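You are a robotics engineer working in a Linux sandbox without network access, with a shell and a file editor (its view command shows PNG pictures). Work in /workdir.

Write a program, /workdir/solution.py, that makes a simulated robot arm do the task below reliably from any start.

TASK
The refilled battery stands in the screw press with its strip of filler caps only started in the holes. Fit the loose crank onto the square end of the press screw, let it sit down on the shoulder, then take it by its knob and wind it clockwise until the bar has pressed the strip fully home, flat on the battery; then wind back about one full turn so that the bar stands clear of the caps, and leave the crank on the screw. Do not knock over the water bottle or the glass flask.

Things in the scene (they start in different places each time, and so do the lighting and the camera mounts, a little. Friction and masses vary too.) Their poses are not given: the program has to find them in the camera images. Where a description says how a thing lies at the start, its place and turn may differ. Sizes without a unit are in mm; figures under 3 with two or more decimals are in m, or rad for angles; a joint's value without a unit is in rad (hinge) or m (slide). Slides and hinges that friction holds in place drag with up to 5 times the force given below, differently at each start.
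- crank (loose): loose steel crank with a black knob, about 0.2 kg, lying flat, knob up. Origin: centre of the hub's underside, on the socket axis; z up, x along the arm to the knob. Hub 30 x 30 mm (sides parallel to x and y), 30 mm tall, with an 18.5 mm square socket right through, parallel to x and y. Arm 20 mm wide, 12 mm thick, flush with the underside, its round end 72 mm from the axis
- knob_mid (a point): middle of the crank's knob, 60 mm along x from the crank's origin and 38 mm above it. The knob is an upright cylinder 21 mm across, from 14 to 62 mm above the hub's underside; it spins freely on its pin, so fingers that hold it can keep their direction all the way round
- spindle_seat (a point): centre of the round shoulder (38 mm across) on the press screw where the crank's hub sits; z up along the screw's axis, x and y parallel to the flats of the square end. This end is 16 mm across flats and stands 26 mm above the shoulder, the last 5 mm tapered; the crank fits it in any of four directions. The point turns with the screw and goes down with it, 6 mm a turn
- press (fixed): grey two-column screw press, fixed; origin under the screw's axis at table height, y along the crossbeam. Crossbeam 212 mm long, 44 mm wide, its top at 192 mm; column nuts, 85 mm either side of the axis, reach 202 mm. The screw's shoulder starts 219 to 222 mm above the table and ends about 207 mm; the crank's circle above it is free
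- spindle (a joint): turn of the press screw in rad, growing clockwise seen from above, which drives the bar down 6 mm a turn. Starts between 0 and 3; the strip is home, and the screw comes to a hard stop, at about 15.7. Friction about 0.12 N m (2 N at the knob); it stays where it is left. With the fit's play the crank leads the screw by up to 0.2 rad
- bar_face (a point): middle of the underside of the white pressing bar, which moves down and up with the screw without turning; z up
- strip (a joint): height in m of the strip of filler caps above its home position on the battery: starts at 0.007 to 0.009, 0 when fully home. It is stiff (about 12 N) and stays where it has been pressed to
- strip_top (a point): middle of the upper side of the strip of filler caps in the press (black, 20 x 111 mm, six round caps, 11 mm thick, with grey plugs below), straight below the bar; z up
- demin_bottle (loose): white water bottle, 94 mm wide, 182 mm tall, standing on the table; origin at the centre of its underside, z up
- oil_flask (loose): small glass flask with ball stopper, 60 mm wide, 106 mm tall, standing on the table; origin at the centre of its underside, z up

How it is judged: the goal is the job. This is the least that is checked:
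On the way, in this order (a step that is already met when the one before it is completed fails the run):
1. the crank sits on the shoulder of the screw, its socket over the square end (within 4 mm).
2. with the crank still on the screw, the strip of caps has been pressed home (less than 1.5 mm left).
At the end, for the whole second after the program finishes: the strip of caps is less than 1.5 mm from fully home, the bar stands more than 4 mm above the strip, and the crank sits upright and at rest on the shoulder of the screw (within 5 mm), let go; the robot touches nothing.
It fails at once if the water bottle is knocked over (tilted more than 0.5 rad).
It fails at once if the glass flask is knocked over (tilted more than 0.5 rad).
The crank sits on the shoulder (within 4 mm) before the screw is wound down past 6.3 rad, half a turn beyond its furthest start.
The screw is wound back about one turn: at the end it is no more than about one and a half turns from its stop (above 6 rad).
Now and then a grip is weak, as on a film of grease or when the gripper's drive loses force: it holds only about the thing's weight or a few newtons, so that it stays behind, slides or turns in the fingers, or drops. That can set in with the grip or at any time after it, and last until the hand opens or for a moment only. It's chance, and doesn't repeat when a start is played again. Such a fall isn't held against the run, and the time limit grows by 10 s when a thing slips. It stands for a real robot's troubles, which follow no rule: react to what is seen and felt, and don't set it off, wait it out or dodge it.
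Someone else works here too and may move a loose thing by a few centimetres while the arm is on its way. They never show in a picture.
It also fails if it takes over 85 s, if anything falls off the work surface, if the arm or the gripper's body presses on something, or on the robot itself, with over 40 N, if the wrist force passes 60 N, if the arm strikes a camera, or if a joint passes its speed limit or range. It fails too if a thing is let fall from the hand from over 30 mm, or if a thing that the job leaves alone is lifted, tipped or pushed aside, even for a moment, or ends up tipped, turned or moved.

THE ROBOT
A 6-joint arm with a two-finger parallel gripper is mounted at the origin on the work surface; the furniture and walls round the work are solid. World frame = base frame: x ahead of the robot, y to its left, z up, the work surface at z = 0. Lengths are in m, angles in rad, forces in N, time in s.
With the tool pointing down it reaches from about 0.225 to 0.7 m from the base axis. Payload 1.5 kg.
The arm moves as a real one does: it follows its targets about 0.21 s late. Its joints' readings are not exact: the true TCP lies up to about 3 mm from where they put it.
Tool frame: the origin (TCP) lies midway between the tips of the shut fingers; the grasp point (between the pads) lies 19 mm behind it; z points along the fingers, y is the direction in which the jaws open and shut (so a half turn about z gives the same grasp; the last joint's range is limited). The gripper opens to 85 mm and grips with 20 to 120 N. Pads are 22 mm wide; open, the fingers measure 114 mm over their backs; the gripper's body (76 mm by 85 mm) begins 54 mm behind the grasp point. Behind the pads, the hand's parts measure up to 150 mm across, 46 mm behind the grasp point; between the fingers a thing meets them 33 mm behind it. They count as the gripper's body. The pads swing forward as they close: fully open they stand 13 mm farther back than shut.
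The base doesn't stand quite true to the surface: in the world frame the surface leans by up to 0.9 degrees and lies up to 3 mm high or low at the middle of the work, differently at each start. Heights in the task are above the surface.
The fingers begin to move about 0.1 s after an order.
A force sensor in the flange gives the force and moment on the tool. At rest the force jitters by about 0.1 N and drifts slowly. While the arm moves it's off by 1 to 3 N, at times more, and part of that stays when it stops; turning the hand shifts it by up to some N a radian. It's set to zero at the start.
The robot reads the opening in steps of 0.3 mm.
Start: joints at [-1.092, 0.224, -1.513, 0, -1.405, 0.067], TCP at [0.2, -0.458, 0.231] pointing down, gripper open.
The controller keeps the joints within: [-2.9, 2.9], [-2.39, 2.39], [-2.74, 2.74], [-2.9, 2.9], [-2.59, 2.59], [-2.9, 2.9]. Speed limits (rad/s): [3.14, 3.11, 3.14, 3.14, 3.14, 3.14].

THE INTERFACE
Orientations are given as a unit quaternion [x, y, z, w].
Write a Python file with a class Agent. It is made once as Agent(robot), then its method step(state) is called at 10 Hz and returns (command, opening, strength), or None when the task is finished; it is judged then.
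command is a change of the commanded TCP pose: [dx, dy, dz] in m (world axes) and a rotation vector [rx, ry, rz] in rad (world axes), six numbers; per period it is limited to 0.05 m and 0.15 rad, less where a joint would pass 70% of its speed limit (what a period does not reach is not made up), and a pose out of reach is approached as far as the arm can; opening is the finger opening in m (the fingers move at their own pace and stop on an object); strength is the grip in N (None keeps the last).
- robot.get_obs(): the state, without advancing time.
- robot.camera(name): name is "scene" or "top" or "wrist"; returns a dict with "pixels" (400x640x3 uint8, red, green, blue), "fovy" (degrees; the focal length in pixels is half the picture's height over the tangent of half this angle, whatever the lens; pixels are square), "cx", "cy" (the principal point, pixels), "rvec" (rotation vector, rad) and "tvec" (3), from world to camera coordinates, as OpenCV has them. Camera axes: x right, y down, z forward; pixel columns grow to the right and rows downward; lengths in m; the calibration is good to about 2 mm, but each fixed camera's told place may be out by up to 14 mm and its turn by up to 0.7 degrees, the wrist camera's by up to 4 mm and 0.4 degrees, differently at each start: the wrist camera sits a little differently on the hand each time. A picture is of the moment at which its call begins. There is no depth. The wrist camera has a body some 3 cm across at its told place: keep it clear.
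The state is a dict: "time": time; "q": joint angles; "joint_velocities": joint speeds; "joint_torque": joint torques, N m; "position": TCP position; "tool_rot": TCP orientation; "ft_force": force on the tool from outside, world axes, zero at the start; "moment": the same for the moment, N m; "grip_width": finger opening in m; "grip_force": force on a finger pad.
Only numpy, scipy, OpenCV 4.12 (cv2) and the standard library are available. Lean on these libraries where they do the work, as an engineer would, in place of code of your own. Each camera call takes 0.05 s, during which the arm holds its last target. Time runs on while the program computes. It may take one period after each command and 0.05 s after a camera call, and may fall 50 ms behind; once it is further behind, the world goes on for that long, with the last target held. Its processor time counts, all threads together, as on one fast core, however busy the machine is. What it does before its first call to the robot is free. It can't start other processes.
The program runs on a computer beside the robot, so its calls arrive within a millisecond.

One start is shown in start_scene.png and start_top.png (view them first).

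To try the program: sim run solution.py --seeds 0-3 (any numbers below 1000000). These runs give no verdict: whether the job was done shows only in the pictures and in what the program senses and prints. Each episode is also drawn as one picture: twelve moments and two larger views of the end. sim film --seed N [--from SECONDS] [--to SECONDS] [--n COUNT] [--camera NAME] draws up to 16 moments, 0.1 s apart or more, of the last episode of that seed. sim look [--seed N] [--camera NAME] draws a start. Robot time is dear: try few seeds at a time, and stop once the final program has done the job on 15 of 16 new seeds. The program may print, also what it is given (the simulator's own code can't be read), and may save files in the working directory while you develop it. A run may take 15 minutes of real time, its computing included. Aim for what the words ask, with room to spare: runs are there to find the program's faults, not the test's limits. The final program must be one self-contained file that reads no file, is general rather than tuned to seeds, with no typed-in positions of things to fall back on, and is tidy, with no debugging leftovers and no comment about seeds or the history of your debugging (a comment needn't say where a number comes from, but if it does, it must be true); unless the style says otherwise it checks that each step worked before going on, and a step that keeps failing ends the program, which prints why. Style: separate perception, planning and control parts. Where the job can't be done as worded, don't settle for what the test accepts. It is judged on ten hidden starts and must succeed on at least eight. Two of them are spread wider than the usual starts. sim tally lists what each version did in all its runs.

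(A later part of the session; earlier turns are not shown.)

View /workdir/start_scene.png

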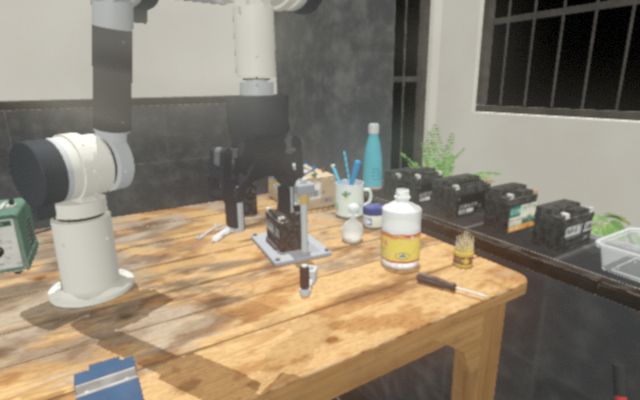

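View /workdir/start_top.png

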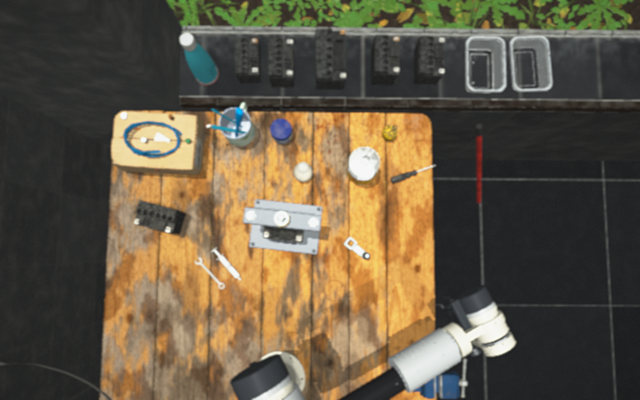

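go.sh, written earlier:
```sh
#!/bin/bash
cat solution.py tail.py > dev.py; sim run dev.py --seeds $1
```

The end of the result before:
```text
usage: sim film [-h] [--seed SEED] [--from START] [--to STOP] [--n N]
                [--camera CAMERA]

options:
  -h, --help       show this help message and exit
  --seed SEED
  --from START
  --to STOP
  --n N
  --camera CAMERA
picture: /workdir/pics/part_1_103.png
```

```bash
cd /workdir && ./go.sh 104-107
```

```text
seed 104: ran (50.36 s, 1.31 s of it while the program computed)
  peaks (forces smoothed over 0.04 s; joint_speed as a share of its limit): {'wrist_N': 18.14, 'joint_speed': 0.41}
  printed:
    4.7 measure_screw ([552.16 98.38 -4.55 -0.22  0.   0. ], [552.16 98.38 216.65 -0.57  0.   0. ], True) sc=0.87 n=62 sq 0.73 med 0.40 s0mod 0.35 cpu=0.23
    4.7 plan_grasp ([ 542.37 -201.51  10.95  0.13  0.   -0. ], 0.038, 0.031, False)   cpu=0.02
    7.1 find_lying_crank [ 556.31 -211.34  -4.8  -1.48  0.   0. ] sc=0.90 n=1  cpu=0.12
    7.1 plan_grasp ([ 557.6 -210.22  12.2   0.09  -0.14  -0. ], 0.038, 0.024, False)   cpu=0.03
    8.9 find_lying_crank [ 556.65 -210.42  -6.02  -1.48  0.   0. ] sc=0.91 n=1  cpu=0.10
    8.9 plan_grasp ([ 557.95 -209.3  10.98  0.09  -0.14  -0. ], 0.038, 0.024, False)   cpu=0.02
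    11.1 - 11.6 JOB lift None  w=29.8 g=11
    11.6 - 12.1 JOB put_back True  w=38.2 g=0
    12.1 plan_grasp ([ 557.95 -209.3  12.45  0.09  -0.14  -0. ], 0.038, 0.024, False)   cpu=0.02
    14.0 find_lying_crank [ 554.47 -208.88  -4.85  -1.48  0.   0. ] sc=0.89 n=1  cpu=0.10
    14.0 plan_grasp ([ 555.78 -207.77  12.15  0.09  -0.14  -0. ], 0.038, 0.027, False)   cpu=0.02
    15.8 find_lying_crank [ 554.78 -207.95  -6.11  -1.48  0.   0. ] sc=0.92 n=1  cpu=0.10
    15.8 plan_grasp ([ 556.08 -206.83  10.89  0.09  -0.14  -0. ], 0.038, 0.027, False)   cpu=0.02
    19.0 find_held_crank [-3.47 0.  16.39 1.57 0.  -0.17] sc=0.85 n=1  cpu=0.05
    17.9 - 19.0 JOB lift [-3.47 0.  16.39 1.57 0.  -0.17]  w=28.1 g=80
    21.8 find_held_crank [-3.44 0.  16.37 1.57 0.  -0.17] sc=0.82 n=1  cpu=0.06
    21.8 - 24.4 JOB lower 0.001 turned 0.00 free -0.57 drag 0.0 w=28.1 g=81
    26.0 find_fitted_crank [551.88 97.69 218.23 -0.58  0.04 -0.02] sc=0.87 n=26 rel [-0.29 -0.69  1.58] cpu=0.23
    28.4 - 41.4 JOB turn_crank stopped turned 15.20 free 14.41 drag 3.0 w=20.1 g=31
    41.4 - 47.1 JOB turn_crank done turned 7.73 free 8.01 drag 3.0 w=20.1 g=31
    48.3 find_fitted_crank [551.38 97.88 207.75 -2.06 -0.02 -0.01] sc=0.79 n=26 rel [-0.78 -0.5  -1.52] cpu=0.20
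    saved d/run_21996_37.pk
seed 105: ran (47.57 s, 1.42 s of it while the program computed)
  peaks (forces smoothed over 0.04 s; joint_speed as a share of its limit): {'wrist_N': 22.26, 'joint_speed': 0.4}; upsets: ['crank was moved 29 mm at 8.0 s']
  printed:
    4.5 measure_screw ([452.15 49.13 -2.36  0.01  0.   0. ], [452.15 49.13 219.21 -0.26  0.   0. ], True) sc=0.95 n=62 sq 0.80 med 0.41 s0mod 0.27 cpu=0.21
    7.2 find_lying_crank [ 408.84 -384.79  -2.37  1.74  0.   0. ] sc=0.91 n=1  cpu=0.11
    8.9 find_lying_crank None sc=0.43 n=6  cpu=0.39
    10.7 find_lying_crank [ 431.49 -365.15  -2.35  1.75  0.   0. ] sc=0.94 n=1  cpu=0.11
    12.4 find_lying_crank [ 432.03 -364.96  -0.23  1.75  0.   0. ] sc=0.85 n=1  cpu=0.10
    15.5 find_held_crank [ 2.92 0.  9.16 3.14 0.03 -0. ] sc=0.92 n=1  cpu=0.06
    14.3 - 15.5 JOB lift [ 2.92 0.  9.16 3.14 0.03 -0. ]  w=28.5 g=81
    18.7 find_held_crank [ 2.62 -0.  9.38 3.14 0.03 -0. ] sc=0.89 n=1  cpu=0.05
    18.7 - 21.4 JOB lower 0.000 turned 0.00 free 2.88 drag 0.0 w=28.5 g=83
    23.0 find_fitted_crank [452.78 49.08 218.1  2.89 -0.03  0.01] sc=0.85 n=26 rel [ 0.63 -0.05 -1.11] cpu=0.21
    25.4 - 38.6 JOB turn_crank stopped turned 15.37 free 14.49 drag 3.1 w=20.1 g=31
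    38.6 - 44.3 JOB turn_crank done turned 7.82 free 8.04 drag 3.2 w=20.1 g=31
    45.5 find_fitted_crank [452.3  48.54 211.54  1.3  0.02  0.02] sc=0.89 n=26 rel [ 0.15 -0.59 -0.2 ] cpu=0.22
    saved d/run_21996_53.pk
seed 106: ran (45.33 s, 1.07 s of it while the program computed)
  peaks (forces smoothed over 0.04 s; joint_speed as a share of its limit): {'wrist_N': 17.45, 'joint_speed': 0.4}
  printed:
    4.5 measure_screw ([562.78 40.8  -6.67 -0.01  0.   0. ], [562.78 40.8 217.53  0.58  0.   0. ], True) sc=0.95 n=62 sq 0.87 med 0.48 s0mod 0.97 cpu=0.21
    7.1 find_lying_crank [ 478.74 -341.5  -6.83  2.24  0.   0. ] sc=0.95 n=1  cpu=0.12
    8.9 find_lying_crank [ 478.47 -340.01  -7.37  2.24  0.   0. ] sc=0.82 n=1  cpu=0.10
    12.2 find_held_crank [ 3.89 0.  8.08 3.14 0.03 -0. ] sc=0.86 n=1  cpu=0.05
    10.9 - 12.2 JOB lift [ 3.89 0.  8.08 3.14 0.03 -0. ]  w=28.8 g=81
    15.2 find_held_crank [ 3.82 0.  8.  3.14 0.03 -0. ] sc=0.83 n=1  cpu=0.05
    15.2 - 17.8 JOB lower 0.002 turned 0.00 free 2.16 drag 0.0 w=28.8 g=83
    19.3 find_fitted_crank [564.63 40.04 218.99  2.14 -0.02 -0.01] sc=0.81 n=26 rel [ 1.85 -0.76  1.46] cpu=0.20
    21.7 - 36.1 JOB turn_crank stopped turned 16.23 free 15.21 drag 3.1 w=20.1 g=31
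    36.1 - 41.9 JOB turn_crank done turned 8.57 free 8.82 drag 3.1 w=20.1 g=31
    43.2 find_fitted_crank [563.26 40.1 210.43 -0.15  0.01  0.01] sc=0.80 n=26 rel [ 0.48 -0.7   1.08] cpu=0.21
    saved d/run_21996_27.pk
seed 107: ran (47.91 s, 1.31 s of it while the program computed)
  peaks (forces smoothed over 0.04 s; joint_speed as a share of its limit): {'wrist_N': 19.82, 'joint_speed': 0.4}
  printed:
    4.4 measure_screw ([507.92 45.64 -8.29  0.14  0.   0. ], [507.92 45.64 214.89 -0.36  0.   0. ], True) sc=0.92 n=62 sq 0.84 med 0.48 s0mod 0.51 cpu=0.23
    6.9 find_lying_crank [ 478.79 -297.9  -8.16  -1.75  0.   0. ] sc=0.93 n=1  cpu=0.11
    8.8 find_lying_crank [ 479.4 -296.62  -3.73  -1.76  0.   0. ] sc=0.90 n=2  cpu=0.15
    12.3 find_held_crank [-1.79 0.  8.49 0.  0.14 -0. ] sc=0.82 n=1  cpu=0.05
    10.9 - 12.3 JOB lift [-1.79 0.  8.49 0.  0.14 -0. ]  w=28.5 g=80
    15.3 find_held_crank [-1.71 0.  8.48 0.  0.14 -0. ] sc=0.83 n=1  cpu=0.06
    15.3 - 17.9 JOB lower 0.002 turned 0.00 free -0.36 drag 0.0 w=28.5 g=82
    19.3 find_fitted_crank [507.88 45.32 216.21 -0.36  0.02 -0.02] sc=0.85 n=26 rel [-0.04 -0.32  1.32] cpu=0.21
    22.0 - 37.2 JOB turn_crank stopped turned 16.76 free 15.74 drag 3.2 w=20.1 g=32
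    37.2 - 43.0 JOB turn_crank done turned 9.09 free 9.31 drag 3.2 w=20.1 g=32
    44.2 find_fitted_crank None sc=0.53 n=29  cpu=0.38
    45.9 find_fitted_crank [508.6  46.5 208.34  3.11 -0.01  0.02] sc=0.85 n=26 rel [0.69 0.86 2.12] cpu=0.18
    saved d/run_21996_be.pk
seed 104 drawn, picture: /workdir/pics/film_40_104.png
seed 105 drawn, picture: /workdir/pics/film_40_105.png
seed 106 drawn, picture: /workdir/pics/film_40_106.png
seed 107 drawn, picture: /workdir/pics/film_40_107.png
4 run
```

```bash
cd /workdir && ./go.sh 108-111
```

View /workdir/pics/film_40_107.png

```text
seed 108: ran (46.92 s, 1.12 s of it while the program computed)
  peaks (forces smoothed over 0.04 s; joint_speed as a share of its limit): {'wrist_N': 20.19, 'joint_speed': 0.4}; upsets: ['crank was moved 27 mm at 7.6 s']
  printed:
    4.5 measure_screw ([512.77 31.77 -4.51 -0.08  0.   0. ], [512.77 31.77 219.56  0.17  0.   0. ], True) sc=0.95 n=62 sq 0.76 med 0.44 s0mod 1.32 cpu=0.20
    6.8 find_lying_crank [ 430.62 -249.73  -4.46  -1.35  0.   0. ] sc=0.91 n=1  cpu=0.10
    8.6 find_lying_crank [ 416.45 -270.83  -2.97  -1.36  0.   0. ] sc=0.89 n=1  cpu=0.09
    11.3 find_lying_crank [ 416.19 -270.45  -3.3  -1.36  0.   0. ] sc=0.88 n=1  cpu=0.10
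    14.5 find_held_crank [-5.12 -0.  8.9 -0.  -0.02 -0. ] sc=0.85 n=1  cpu=0.06
    13.3 - 14.5 JOB lift [-5.12 -0.  8.9 -0.  -0.02 -0. ]  w=28.5 g=80
    17.3 find_held_crank [-5.11 0.  8.91 -0.  -0.02 -0. ] sc=0.82 n=1  cpu=0.05
    17.3 - 19.9 JOB lower 0.001 turned 0.00 free -1.40 drag 0.0 w=28.5 g=82
    21.2 find_fitted_crank [513.95 31.61 220.39 -1.42  0.02  0. ] sc=0.84 n=26 rel [ 1.19 -0.16  0.83] cpu=0.22
    23.9 - 37.9 JOB turn_crank stopped turned 15.88 free 15.07 drag 3.0 w=20.1 g=31
    37.9 - 43.5 JOB turn_crank done turned 8.43 free 8.71 drag 3.1 w=20.1 g=31
    44.9 find_fitted_crank [513.39 31.75 211.62  2.73  0.  -0.02] sc=0.85 n=26 rel [ 0.63 -0.03  0.11] cpu=0.19
    saved d/run_22088_88.pk
seed 109: ran (43.47 s, 1.02 s of it while the program computed)
  peaks (forces smoothed over 0.04 s; joint_speed as a share of its limit): {'wrist_N': 20.19, 'joint_speed': 0.4}
  printed:
    4.5 measure_screw ([504.59 94.66 -8.15 -0.1  0.   0. ], [504.59 94.66 215.06 -0.16  0.   0. ], True) sc=0.93 n=62 sq 0.86 med 0.46 s0mod 0.06 cpu=0.19
    7.0 find_lying_crank [ 416.46 -234.56  -7.9  -0.69  0.   0. ] sc=0.89 n=1  cpu=0.10
    8.8 find_lying_crank [ 418.01 -234.81  -0.3  -0.68  0.   0. ] sc=0.88 n=1  cpu=0.10
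    11.8 find_held_crank [-4.18 -0.  8.45 0.  0.  -0. ] sc=0.80 n=1  cpu=0.05
    10.6 - 11.8 JOB lift [-4.18 -0.  8.45 0.  0.  -0. ]  w=28.5 g=79
    14.6 find_held_crank [-4.16 0.  8.51 0.  0.  -0. ] sc=0.77 n=1  cpu=0.05
    14.6 - 17.2 JOB lower 0.002 turned 0.00 free -0.16 drag 0.0 w=28.5 g=82
    18.4 find_fitted_crank [504.95 94.24 216.18 -0.16  0.02 -0.02] sc=0.83 n=26 rel [ 0.36 -0.42  1.12] cpu=0.18
    21.1 - 34.5 JOB turn_crank stopped turned 15.43 free 14.58 drag 3.0 w=20.1 g=31
    34.5 - 40.2 JOB turn_crank done turned 7.91 free 8.25 drag 3.1 w=20.1 g=31
    41.4 find_fitted_crank [504.87 94.5 208.7  -1.84 -0.  -0. ] sc=0.88 n=26 rel [ 0.28 -0.15  1.19] cpu=0.21
    saved d/run_22088_42.pk
seed 110: ran (65.16 s, 1.46 s of it while the program computed)
  peaks (forces smoothed over 0.04 s; joint_speed as a share of its limit): {'wrist_N': 23.06, 'joint_speed': 0.4}
  printed:
    4.6 measure_screw ([594.36 64.11 -5.95  0.01  0.   0. ], [594.36 64.11 219.24 -0.3  0.   0. ], True) sc=0.91 n=62 sq 0.74 med 0.44 s0mod 0.31 cpu=0.18
    7.2 find_lying_crank [ 539.81 -235.21  -5.91  0.94  0.   0. ] sc=0.93 n=1  cpu=0.10
    7.2 plan_grasp ([ 575.11 -186.69  36.09  2.12  0.   -0. ], 0.032, 0.023, True)   cpu=0.08
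    12.2 find_lying_crank [ 539.89 -234.54  -3.75  0.94  0.   0. ] sc=0.91 n=1  cpu=0.10
    12.2 plan_grasp ([ 575.34 -186.14  38.25  2.12  0.   -0. ], 0.032, 0.023, True)   cpu=0.03
    14.2 - 21.4 JOB move_to_free_spot [ 336.54 -234.4  -3.75  0.94  0.   0. ]  w=45.1 g=0
    24.0 find_lying_crank [ 359.58 -243.7  -6.08  1.37  0.   0. ] sc=0.93 n=1  cpu=0.11
    26.2 find_lying_crank [ 359.75 -243.97  -6.36  1.37  0.   0. ] sc=0.88 n=1  cpu=0.10
    29.4 find_held_crank [-3.37 0.  7.95 -0.  -0.01 -0. ] sc=0.83 n=1  cpu=0.06
    28.2 - 29.4 JOB lift [-3.37 0.  7.95 -0.  -0.01 -0. ]  w=28.8 g=79
    32.3 find_held_crank [-3.33 0.  8.04 -0.  -0.01 -0. ] sc=0.84 n=1  cpu=0.06
    32.3 - 35.0 JOB lower 0.001 turned 0.00 free 1.27 drag 0.0 w=28.8 g=81
    36.4 find_fitted_crank [595.18 63.23 219.28  1.29  0.01 -0.01] sc=0.84 n=26 rel [ 0.83 -0.88  0.04] cpu=0.19
    39.1 - 54.4 JOB turn_crank stopped turned 16.76 free 15.80 drag 3.2 w=20.1 g=31
    54.4 - 60.2 JOB turn_crank done turned 9.13 free 9.41 drag 3.1 w=20.1 g=31
    61.5 find_fitted_crank None sc=0.54 n=29  cpu=0.36
    63.1 find_fitted_crank [594.55 64.64 212.31 -1.58 -0.01  0. ] sc=0.85 n=26 rel [0.19 0.54 1.78] cpu=0.19
    saved d/run_22088_67.pk
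seed 111: ran (45.25 s, 1.2 s of it while the program computed)
  peaks (forces smoothed over 0.04 s; joint_speed as a share of its limit): {'wrist_N': 20.16, 'joint_speed': 0.4}
  printed:
    4.4 measure_screw ([607.73 -56.72 -4.56  0.1  0.   0. ], [607.73 -56.72 218.19 -0.65  0.   0. ], True) sc=0.92 n=62 sq 0.84 med 0.41 s0mod 0.74 cpu=0.19
    6.8 find_lying_crank [ 425.53 -313.56  -4.33  -1.11  0.   0. ] sc=0.92 n=1  cpu=0.09
    8.6 find_lying_crank [ 426.62 -312.75  -0.19  -1.12  0.   0. ] sc=0.81 n=1  cpu=0.10
    11.7 find_held_crank [-4.32 -0.  8.62 0.  -0.01 -0. ] sc=0.80 n=1  cpu=0.04
    10.5 - 11.7 JOB lift [-4.32 -0.  8.62 0.  -0.01 -0. ]  w=28.5 g=80
    14.5 find_held_crank [-4.32 0.  8.53 0.  -0.01 -0. ] sc=0.82 n=1  cpu=0.05
    14.5 - 17.1 JOB lower 0.001 turned 0.00 free -0.65 drag 0.0 w=28.5 g=83
    18.5 find_fitted_crank [604.94 -56.34 216.  -0.64  0.04 -0.02] sc=0.74 n=29 rel [-2.8   0.38 -2.19] cpu=0.36
    21.5 - 36.1 JOB turn_crank stopped turned 16.36 free 15.46 drag 3.0 w=20.1 g=32
    36.1 - 41.9 JOB turn_crank done turned 8.78 free 9.07 drag 3.2 w=20.1 g=31
    43.1 find_fitted_crank [607.53 -56.99 209.64  3.08  0.   0.01] sc=0.82 n=26 rel [-0.21 -0.28 -0.16] cpu=0.18
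    saved d/run_22088_8c.pk
seed 108 drawn, picture: /workdir/pics/film_44_108.png
seed 109 drawn, picture: /workdir/pics/film_44_109.png
seed 110 drawn, picture: /workdir/pics/film_44_110.png
seed 111 drawn, picture: /workdir/pics/film_44_111.png
4 run
```

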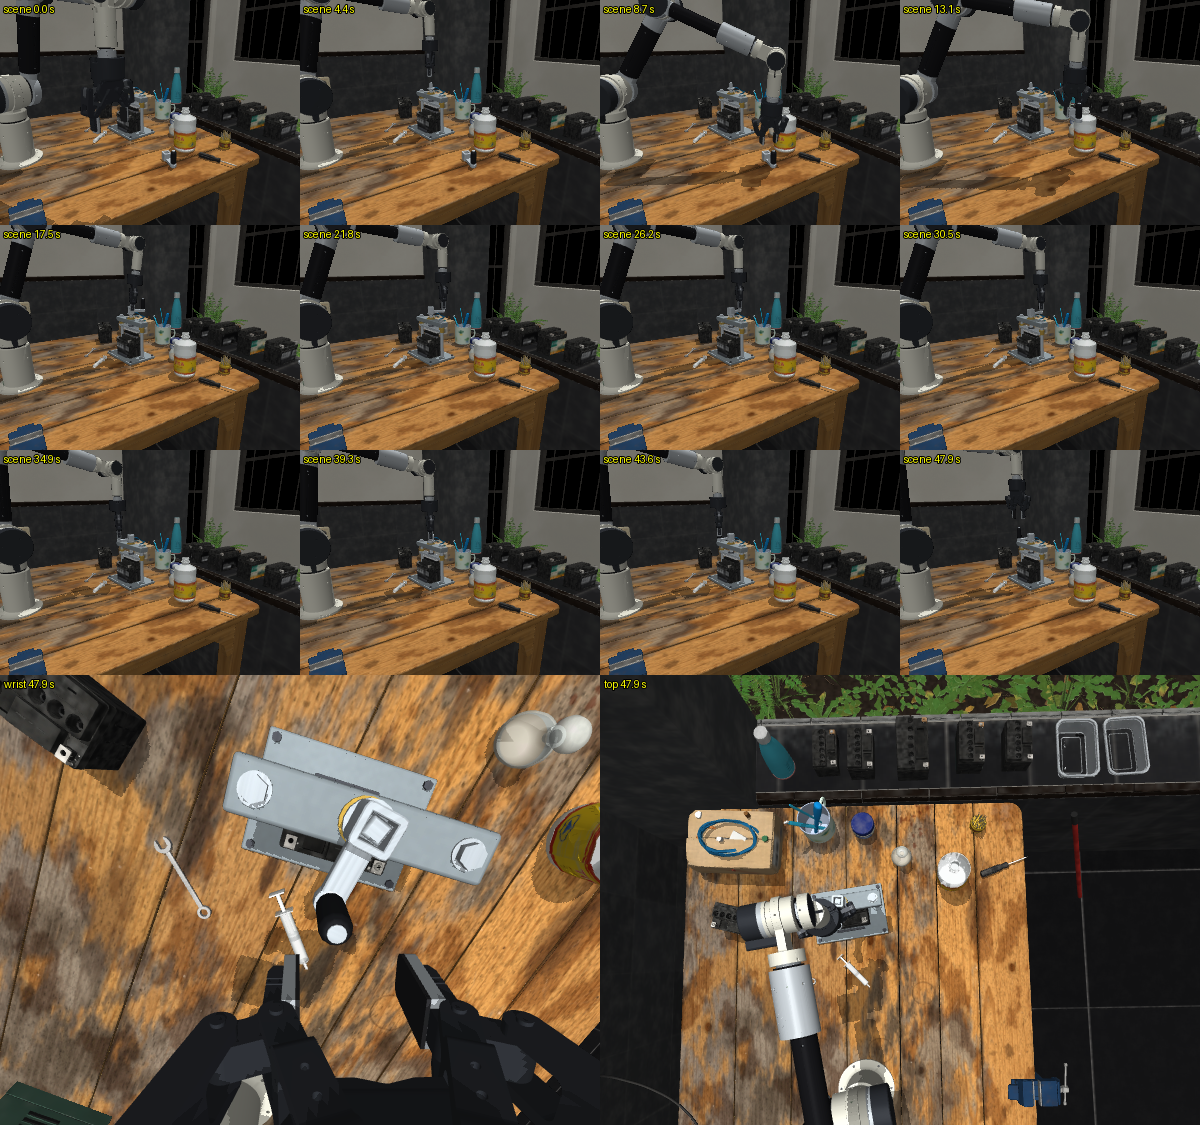

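```bash
cd /workdir && cat t9.py | head -30; sim film --seed 110 --from 12 --to 24 --n 12 --camera scene; sim tally | tail -3
```

```bash
cd /workdir && python3 - <<'E'
import pickle,cv2,numpy as np
ims=[]
for f in ('d/run_21996_be.pk','d/run_22088_67.pk'):
    D=pickle.load(open(f,'rb'))
    ims.append(np.hstack([s[1]['pixels'][:,:,::-1] for s in D['shots'][-2:]]))
cv2.imwrite('m.png',np.vstack(ims))
E
```

View /workdir/m.png

```text
from ol import *
import sys
out=[]
for a in sys.argv[1:]:
  f,_,sel=a.partition(':'); D=load(f'd/run_{f}.pk'); V=D['V']; o=[]
  for n,i,r in D['calls']:
    if n in('find_lying_crank','find_fitted_crank','find_held_crank'):
        if r is None: o.append(cv2.resize(raw(V[i])[:,120:520],(520,520)))
        else: o.append(draw(V[i],[(CRANK,V[i].hand@r if n=='find_held_crank' else r)],115,Z=520,g=1.2))
  out+=[o[int(k)] for k in sel.split(',')] if sel else o
tile(out[:12],3)
picture: /workdir/pics/part_2_110.png
version 11, dev.py: 6 runs, on seeds 6,14,16,21-22,29; peak wrist force 28 N, highest fall 0 mm, largest shift of a thing to be left alone 0 mm
version 12, dev.py: 12 runs, on seeds 100-111; peak wrist force 25 N, highest fall 2 mm, largest shift of a thing to be left alone 0 mm
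The program as it stands hasn't run.
```

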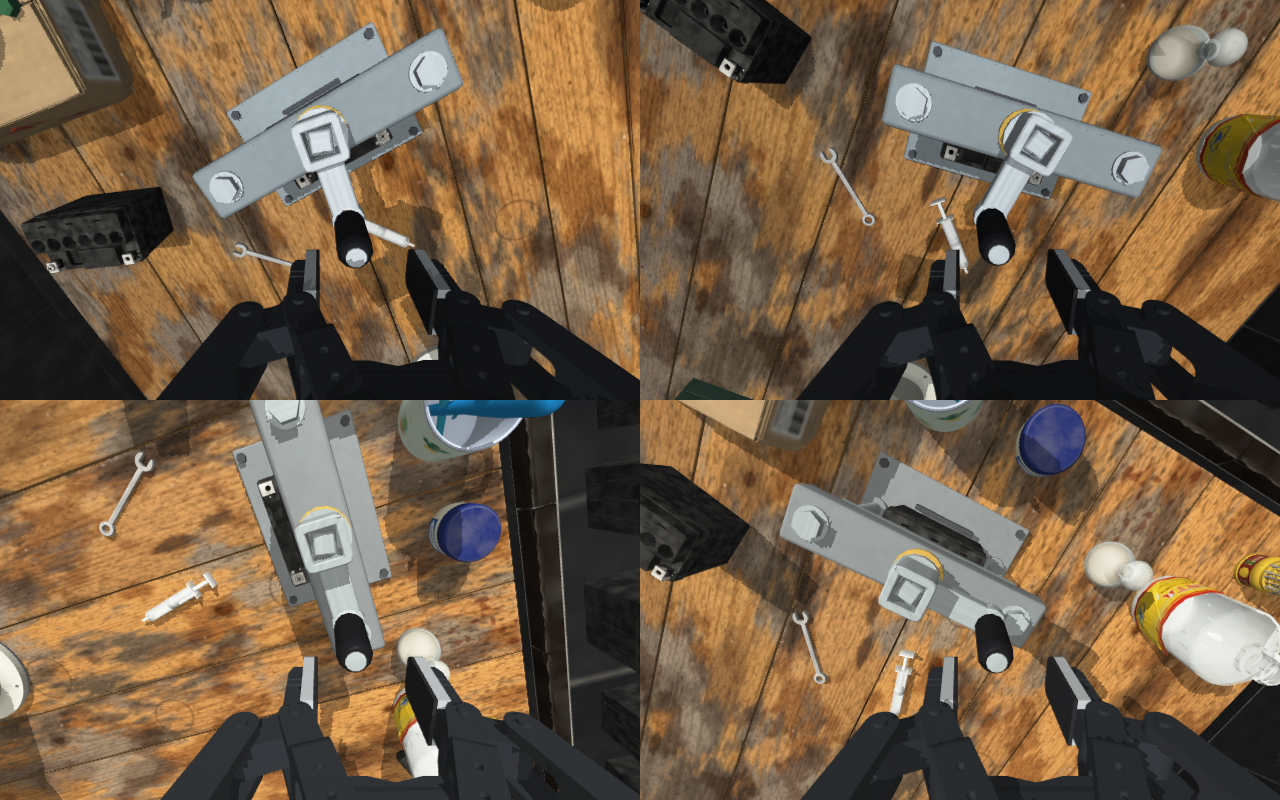

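```bash
cd /workdir && cat ol.py; cat > t12.py <<'E'
from ol import *
import glob
for f in ('d/run_21996_be.pk','d/run_22088_67.pk','d/run_22088_8c.pk'):
    D=load(f); V=D['V']
    c=[(i,r) for n,i,r in D['calls'] if n=='find_fitted_crank']
    seat=[r for n,i,r in D['calls'] if n=='measure_screw'][0][1]
    print(f)
    good=c[-1][1] if '8c' not in f else c[0][1]
    i=c[1][0] if '8c' not in f else c[0][0]
    base=pose((*seat[:2,3],good[2,3]-.002 if '8c' not in f else seat[2,3]),yaw_of(good))
    for t in np.arange(-.3,.31,.05):
        g=base@pose(yaw=t); s,r=fit_crank(V[i],g,[1e-3,1e-3,3e-3,.1,.05,.03])
        print(f'{t:.2f} {edge_score(V[i],CRANK,g):.2f} -> {s:.2f}',np.round((r-base)[:3,3]*1e3,1),round(wrap(yaw_of(r)-yaw_of(base)),2))
E
python3 t12.py
```

View /workdir/pics/part_2_110.png

```text
from solution import *
import pickle,glob,time,os
np.set_printoptions(precision=3,suppress=True,linewidth=200)
def load(f=None):
    f=f or max(glob.glob('d/run_*'),key=os.path.getmtime)
    D=pickle.load(open(f,'rb')); D['V']=[View(c,h,o,k) for n,c,h,o,k,t in D['shots']]; return D
def draw(v,items,h=55,g=1.4,Z=550):
    c=v.project(items[0][0].edges[:,:3],items[0][1]); c=((c.min(0)+c.max(0))/2).astype(int)
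    k=Z/(2*h); M=np.array([[k,0,-(c[0]-h)*k],[0,k,-(c[1]-h)*k]])
    im=cv2.warpAffine(np.clip(v.pixels[...,::-1]*g,0,255).astype('uint8'),M,(Z,Z),flags=cv2.INTER_CUBIC)
    for sh,T in items:
        for p in v.project(sh.visible_edges(v,T)[:,:3],T): cv2.circle(im,tuple(np.rint(M@[*p,1]).astype(int)),2,(0,0,255),-1)
    return im
def tile(ims,n,f='m.png'):
    ims=list(ims); ims+=[ims[0]*0]*(-len(ims)%n)
    cv2.imwrite(f,np.vstack([np.hstack(ims[i:i+n]) for i in range(0,len(ims),n)]))
def raw(v): return v.pixels[...,::-1].astype('uint8').copy()
d/run_21996_be.pk
-0.30 0.40 -> 0.48 [1.2 1.6 2.8] -0.33
-0.25 0.47 -> 0.51 [ 0.4 -1.5  4.3] -0.24
-0.20 0.45 -> 0.50 [ 0.4 -2.1  5.7] -0.23
-0.15 0.43 -> 0.48 [-0.  -3.3  4.6] -0.12
-0.10 0.42 -> 0.83 [0.7 0.4 1.5] 0.0
-0.05 0.43 -> 0.84 [1.  0.4 1.7] 0.0
-0.00 0.62 -> 0.84 [0.9 0.4 1.7] 0.0
0.05 0.45 -> 0.83 [0.5 0.4 1.3] 0.0
0.10 0.45 -> 0.48 [0.4 0.1 2.9] 0.08
0.15 0.46 -> 0.49 [0.6 0.9 2.4] 0.15
0.20 0.50 -> 0.51 [0.7 2.6 2.7] 0.18
0.25 0.48 -> 0.53 [ 1.6 -0.6  1.9] 0.26
0.30 0.45 -> 0.52 [ 0.7 -0.5 -2.3] 0.26
d/run_22088_67.pk
-0.30 0.46 -> 0.56 [-1.  -0.8  1. ] -0.29
-0.25 0.42 -> 0.52 [ 1.7 -1.5 -0.5] -0.24
-0.20 0.44 -> 0.49 [1.7 0.1 8.1] -0.2
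-0.15 0.40 -> 0.80 [-0.6  0.1  1. ] -0.01
-0.10 0.37 -> 0.80 [-0.7  0.4  1.3] -0.01
-0.05 0.39 -> 0.80 [-0.7  0.4  1.3] -0.01
-0.00 0.39 -> 0.80 [-0.7  0.4  1.3] -0.01
0.05 0.31 -> 0.81 [-0.7  0.4  1.3] -0.01
0.10 0.34 -> 0.50 [-3.  -1.1  1.4] 0.04
0.15 0.42 -> 0.44 [0.3 0.5 4.7] 0.14
0.20 0.43 -> 0.47 [0.7 0.6 5.4] 0.2
0.25 0.42 -> 0.48 [2.1 0.4 5.5] 0.21
0.30 0.42 -> 0.47 [ 3.1  1.1 -1.5] 0.3
d/run_22088_8c.pk
-0.30 0.29 -> 0.42 [-1.3  2.5  1.8] -0.19
-0.25 0.31 -> 0.41 [-0.8  1.3 -1.2] -0.16
-0.20 0.36 -> 0.40 [-0.7  2.  -1.5] -0.15
-0.15 0.38 -> 0.74 [-2.8  0.4 -2.2] -0.0
-0.10 0.42 -> 0.73 [-2.8  0.4 -2.2] -0.0
-0.05 0.49 -> 0.74 [-2.8  0.4 -2.2] -0.0
-0.00 0.64 -> 0.74 [-2.8  0.4 -2.2] 0.0
0.05 0.51 -> 0.74 [-2.8  0.4 -2.2] 0.0
0.10 0.47 -> 0.74 [-2.8  0.4 -2.2] 0.0
0.15 0.39 -> 0.56 [-2.6  0.4 -1.9] 0.06
0.20 0.36 -> 0.46 [-3.7 -1.5 -1.8] 0.19
0.25 0.34 -> 0.45 [-3.2 -1.5 -0.7] 0.2
0.30 0.33 -> 0.40 [ 3.7 -2.3  9.5] 0.28
```

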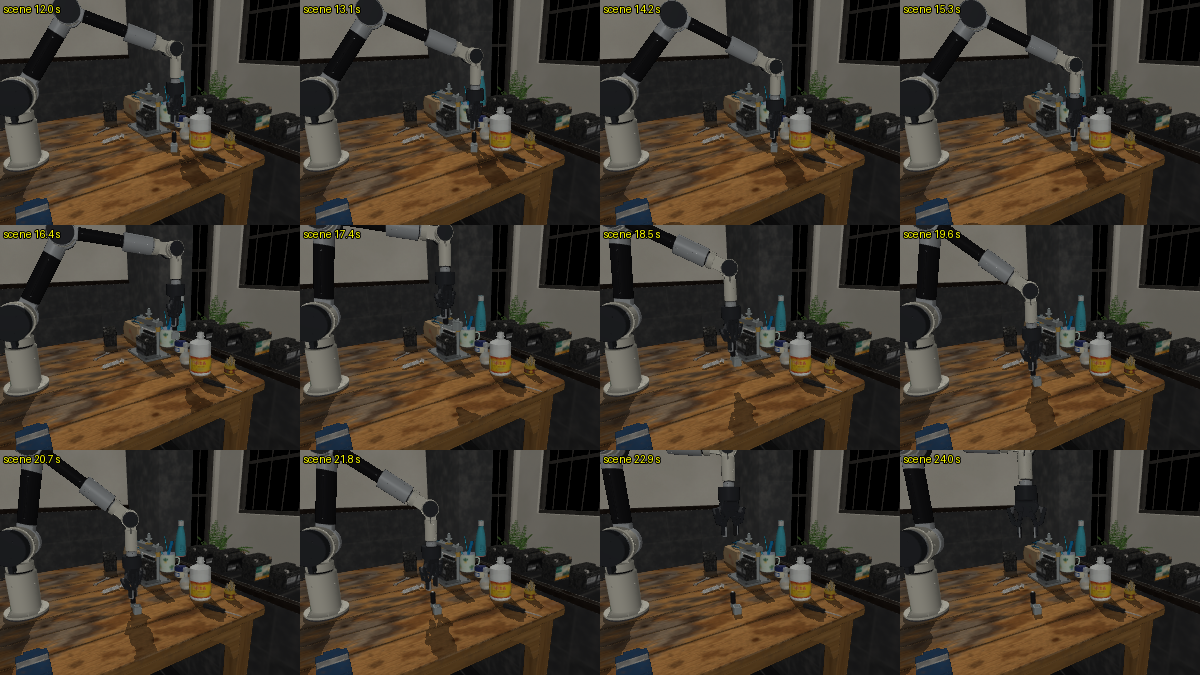

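```bash
cd /workdir && sim run solution.py --seeds 112-115; sim tally | tail -3
```

```text
seed 112: ran (46.12 s, 1.07 s of it while the program computed)
  peaks (forces smoothed over 0.04 s; joint_speed as a share of its limit): {'wrist_N': 18.18, 'joint_speed': 0.4}
seed 113: ran (45.82 s, 0.87 s of it while the program computed)
  peaks (forces smoothed over 0.04 s; joint_speed as a share of its limit): {'wrist_N': 18.42, 'joint_speed': 0.4}
seed 114: ran (48.13 s, 1.72 s of it while the program computed)
  peaks (forces smoothed over 0.04 s; joint_speed as a share of its limit): {'wrist_N': 16.69, 'joint_speed': 0.47}
seed 115: ran (45.18 s, 1.02 s of it while the program computed)
  peaks (forces smoothed over 0.04 s; joint_speed as a share of its limit): {'wrist_N': 19.38, 'joint_speed': 0.4}
seed 112 drawn, picture: /workdir/pics/film_48_112.png
seed 113 drawn, picture: /workdir/pics/film_48_113.png
seed 114 drawn, picture: /workdir/pics/film_48_114.png
seed 115 drawn, picture: /workdir/pics/film_48_115.png
4 run
version 11, dev.py: 6 runs, on seeds 6,14,16,21-22,29; peak wrist force 28 N, highest fall 0 mm, largest shift of a thing to be left alone 0 mm
version 12, dev.py: 12 runs, on seeds 100-111; peak wrist force 25 N, highest fall 2 mm, largest shift of a thing to be left alone 0 mm
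version 13, solution.py as it stands: 4 runs, on seeds 112-115; peak wrist force 19 N, highest fall 0 mm, largest shift of a thing to be left alone 0 mm
```

```bash
cd /workdir && python3 - <<'E'
import cv2,numpy as np,glob
ims=[]
for s in range(100,116):
    im=cv2.imread(glob.glob(f'pics/film_*_{s}.png')[0])
    a=np.hstack([cv2.resize(im[675:,:600],(300,225),interpolation=cv2.INTER_AREA),cv2.resize(im[450:675,900:][20:190,60:260],(200,225))])
    cv2.putText(a,str(s),(5,220),0,.7,(0,255,255),2); ims.append(a)
cv2.imwrite('m.png',np.vstack([np.hstack(ims[i:i+4]) for i in range(0,16,4)]))
E
```

View /workdir/m.png

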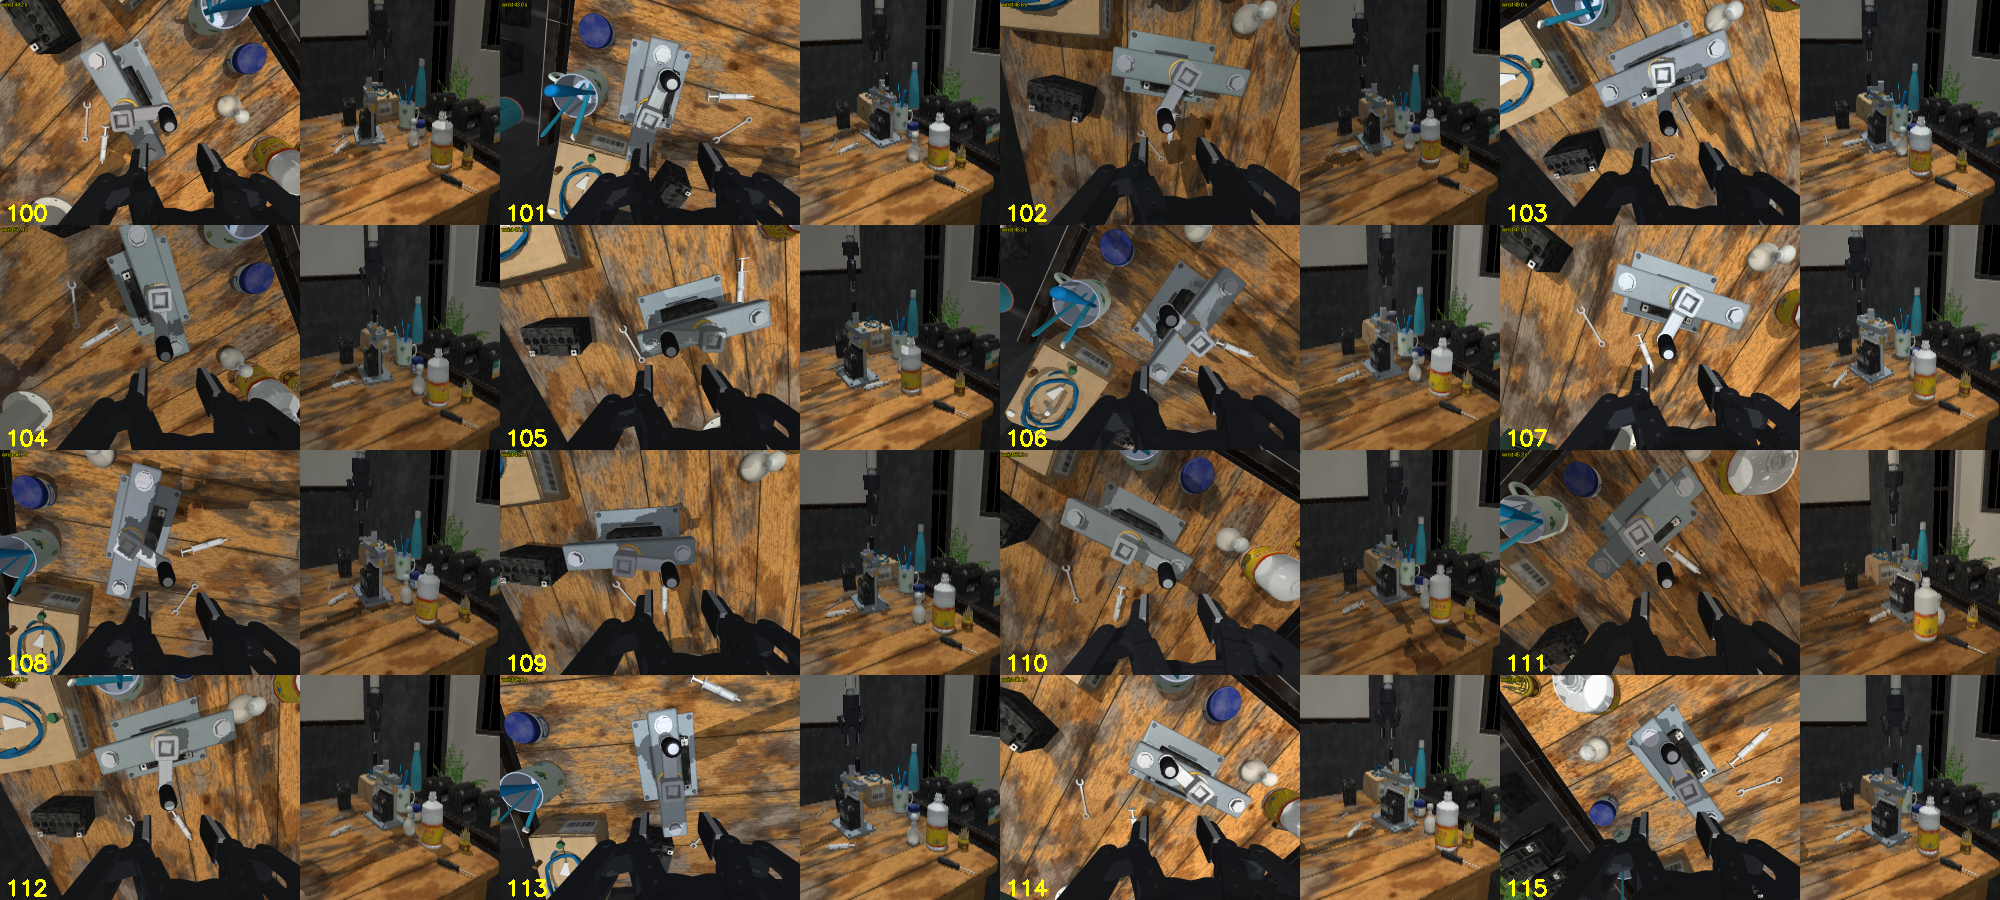

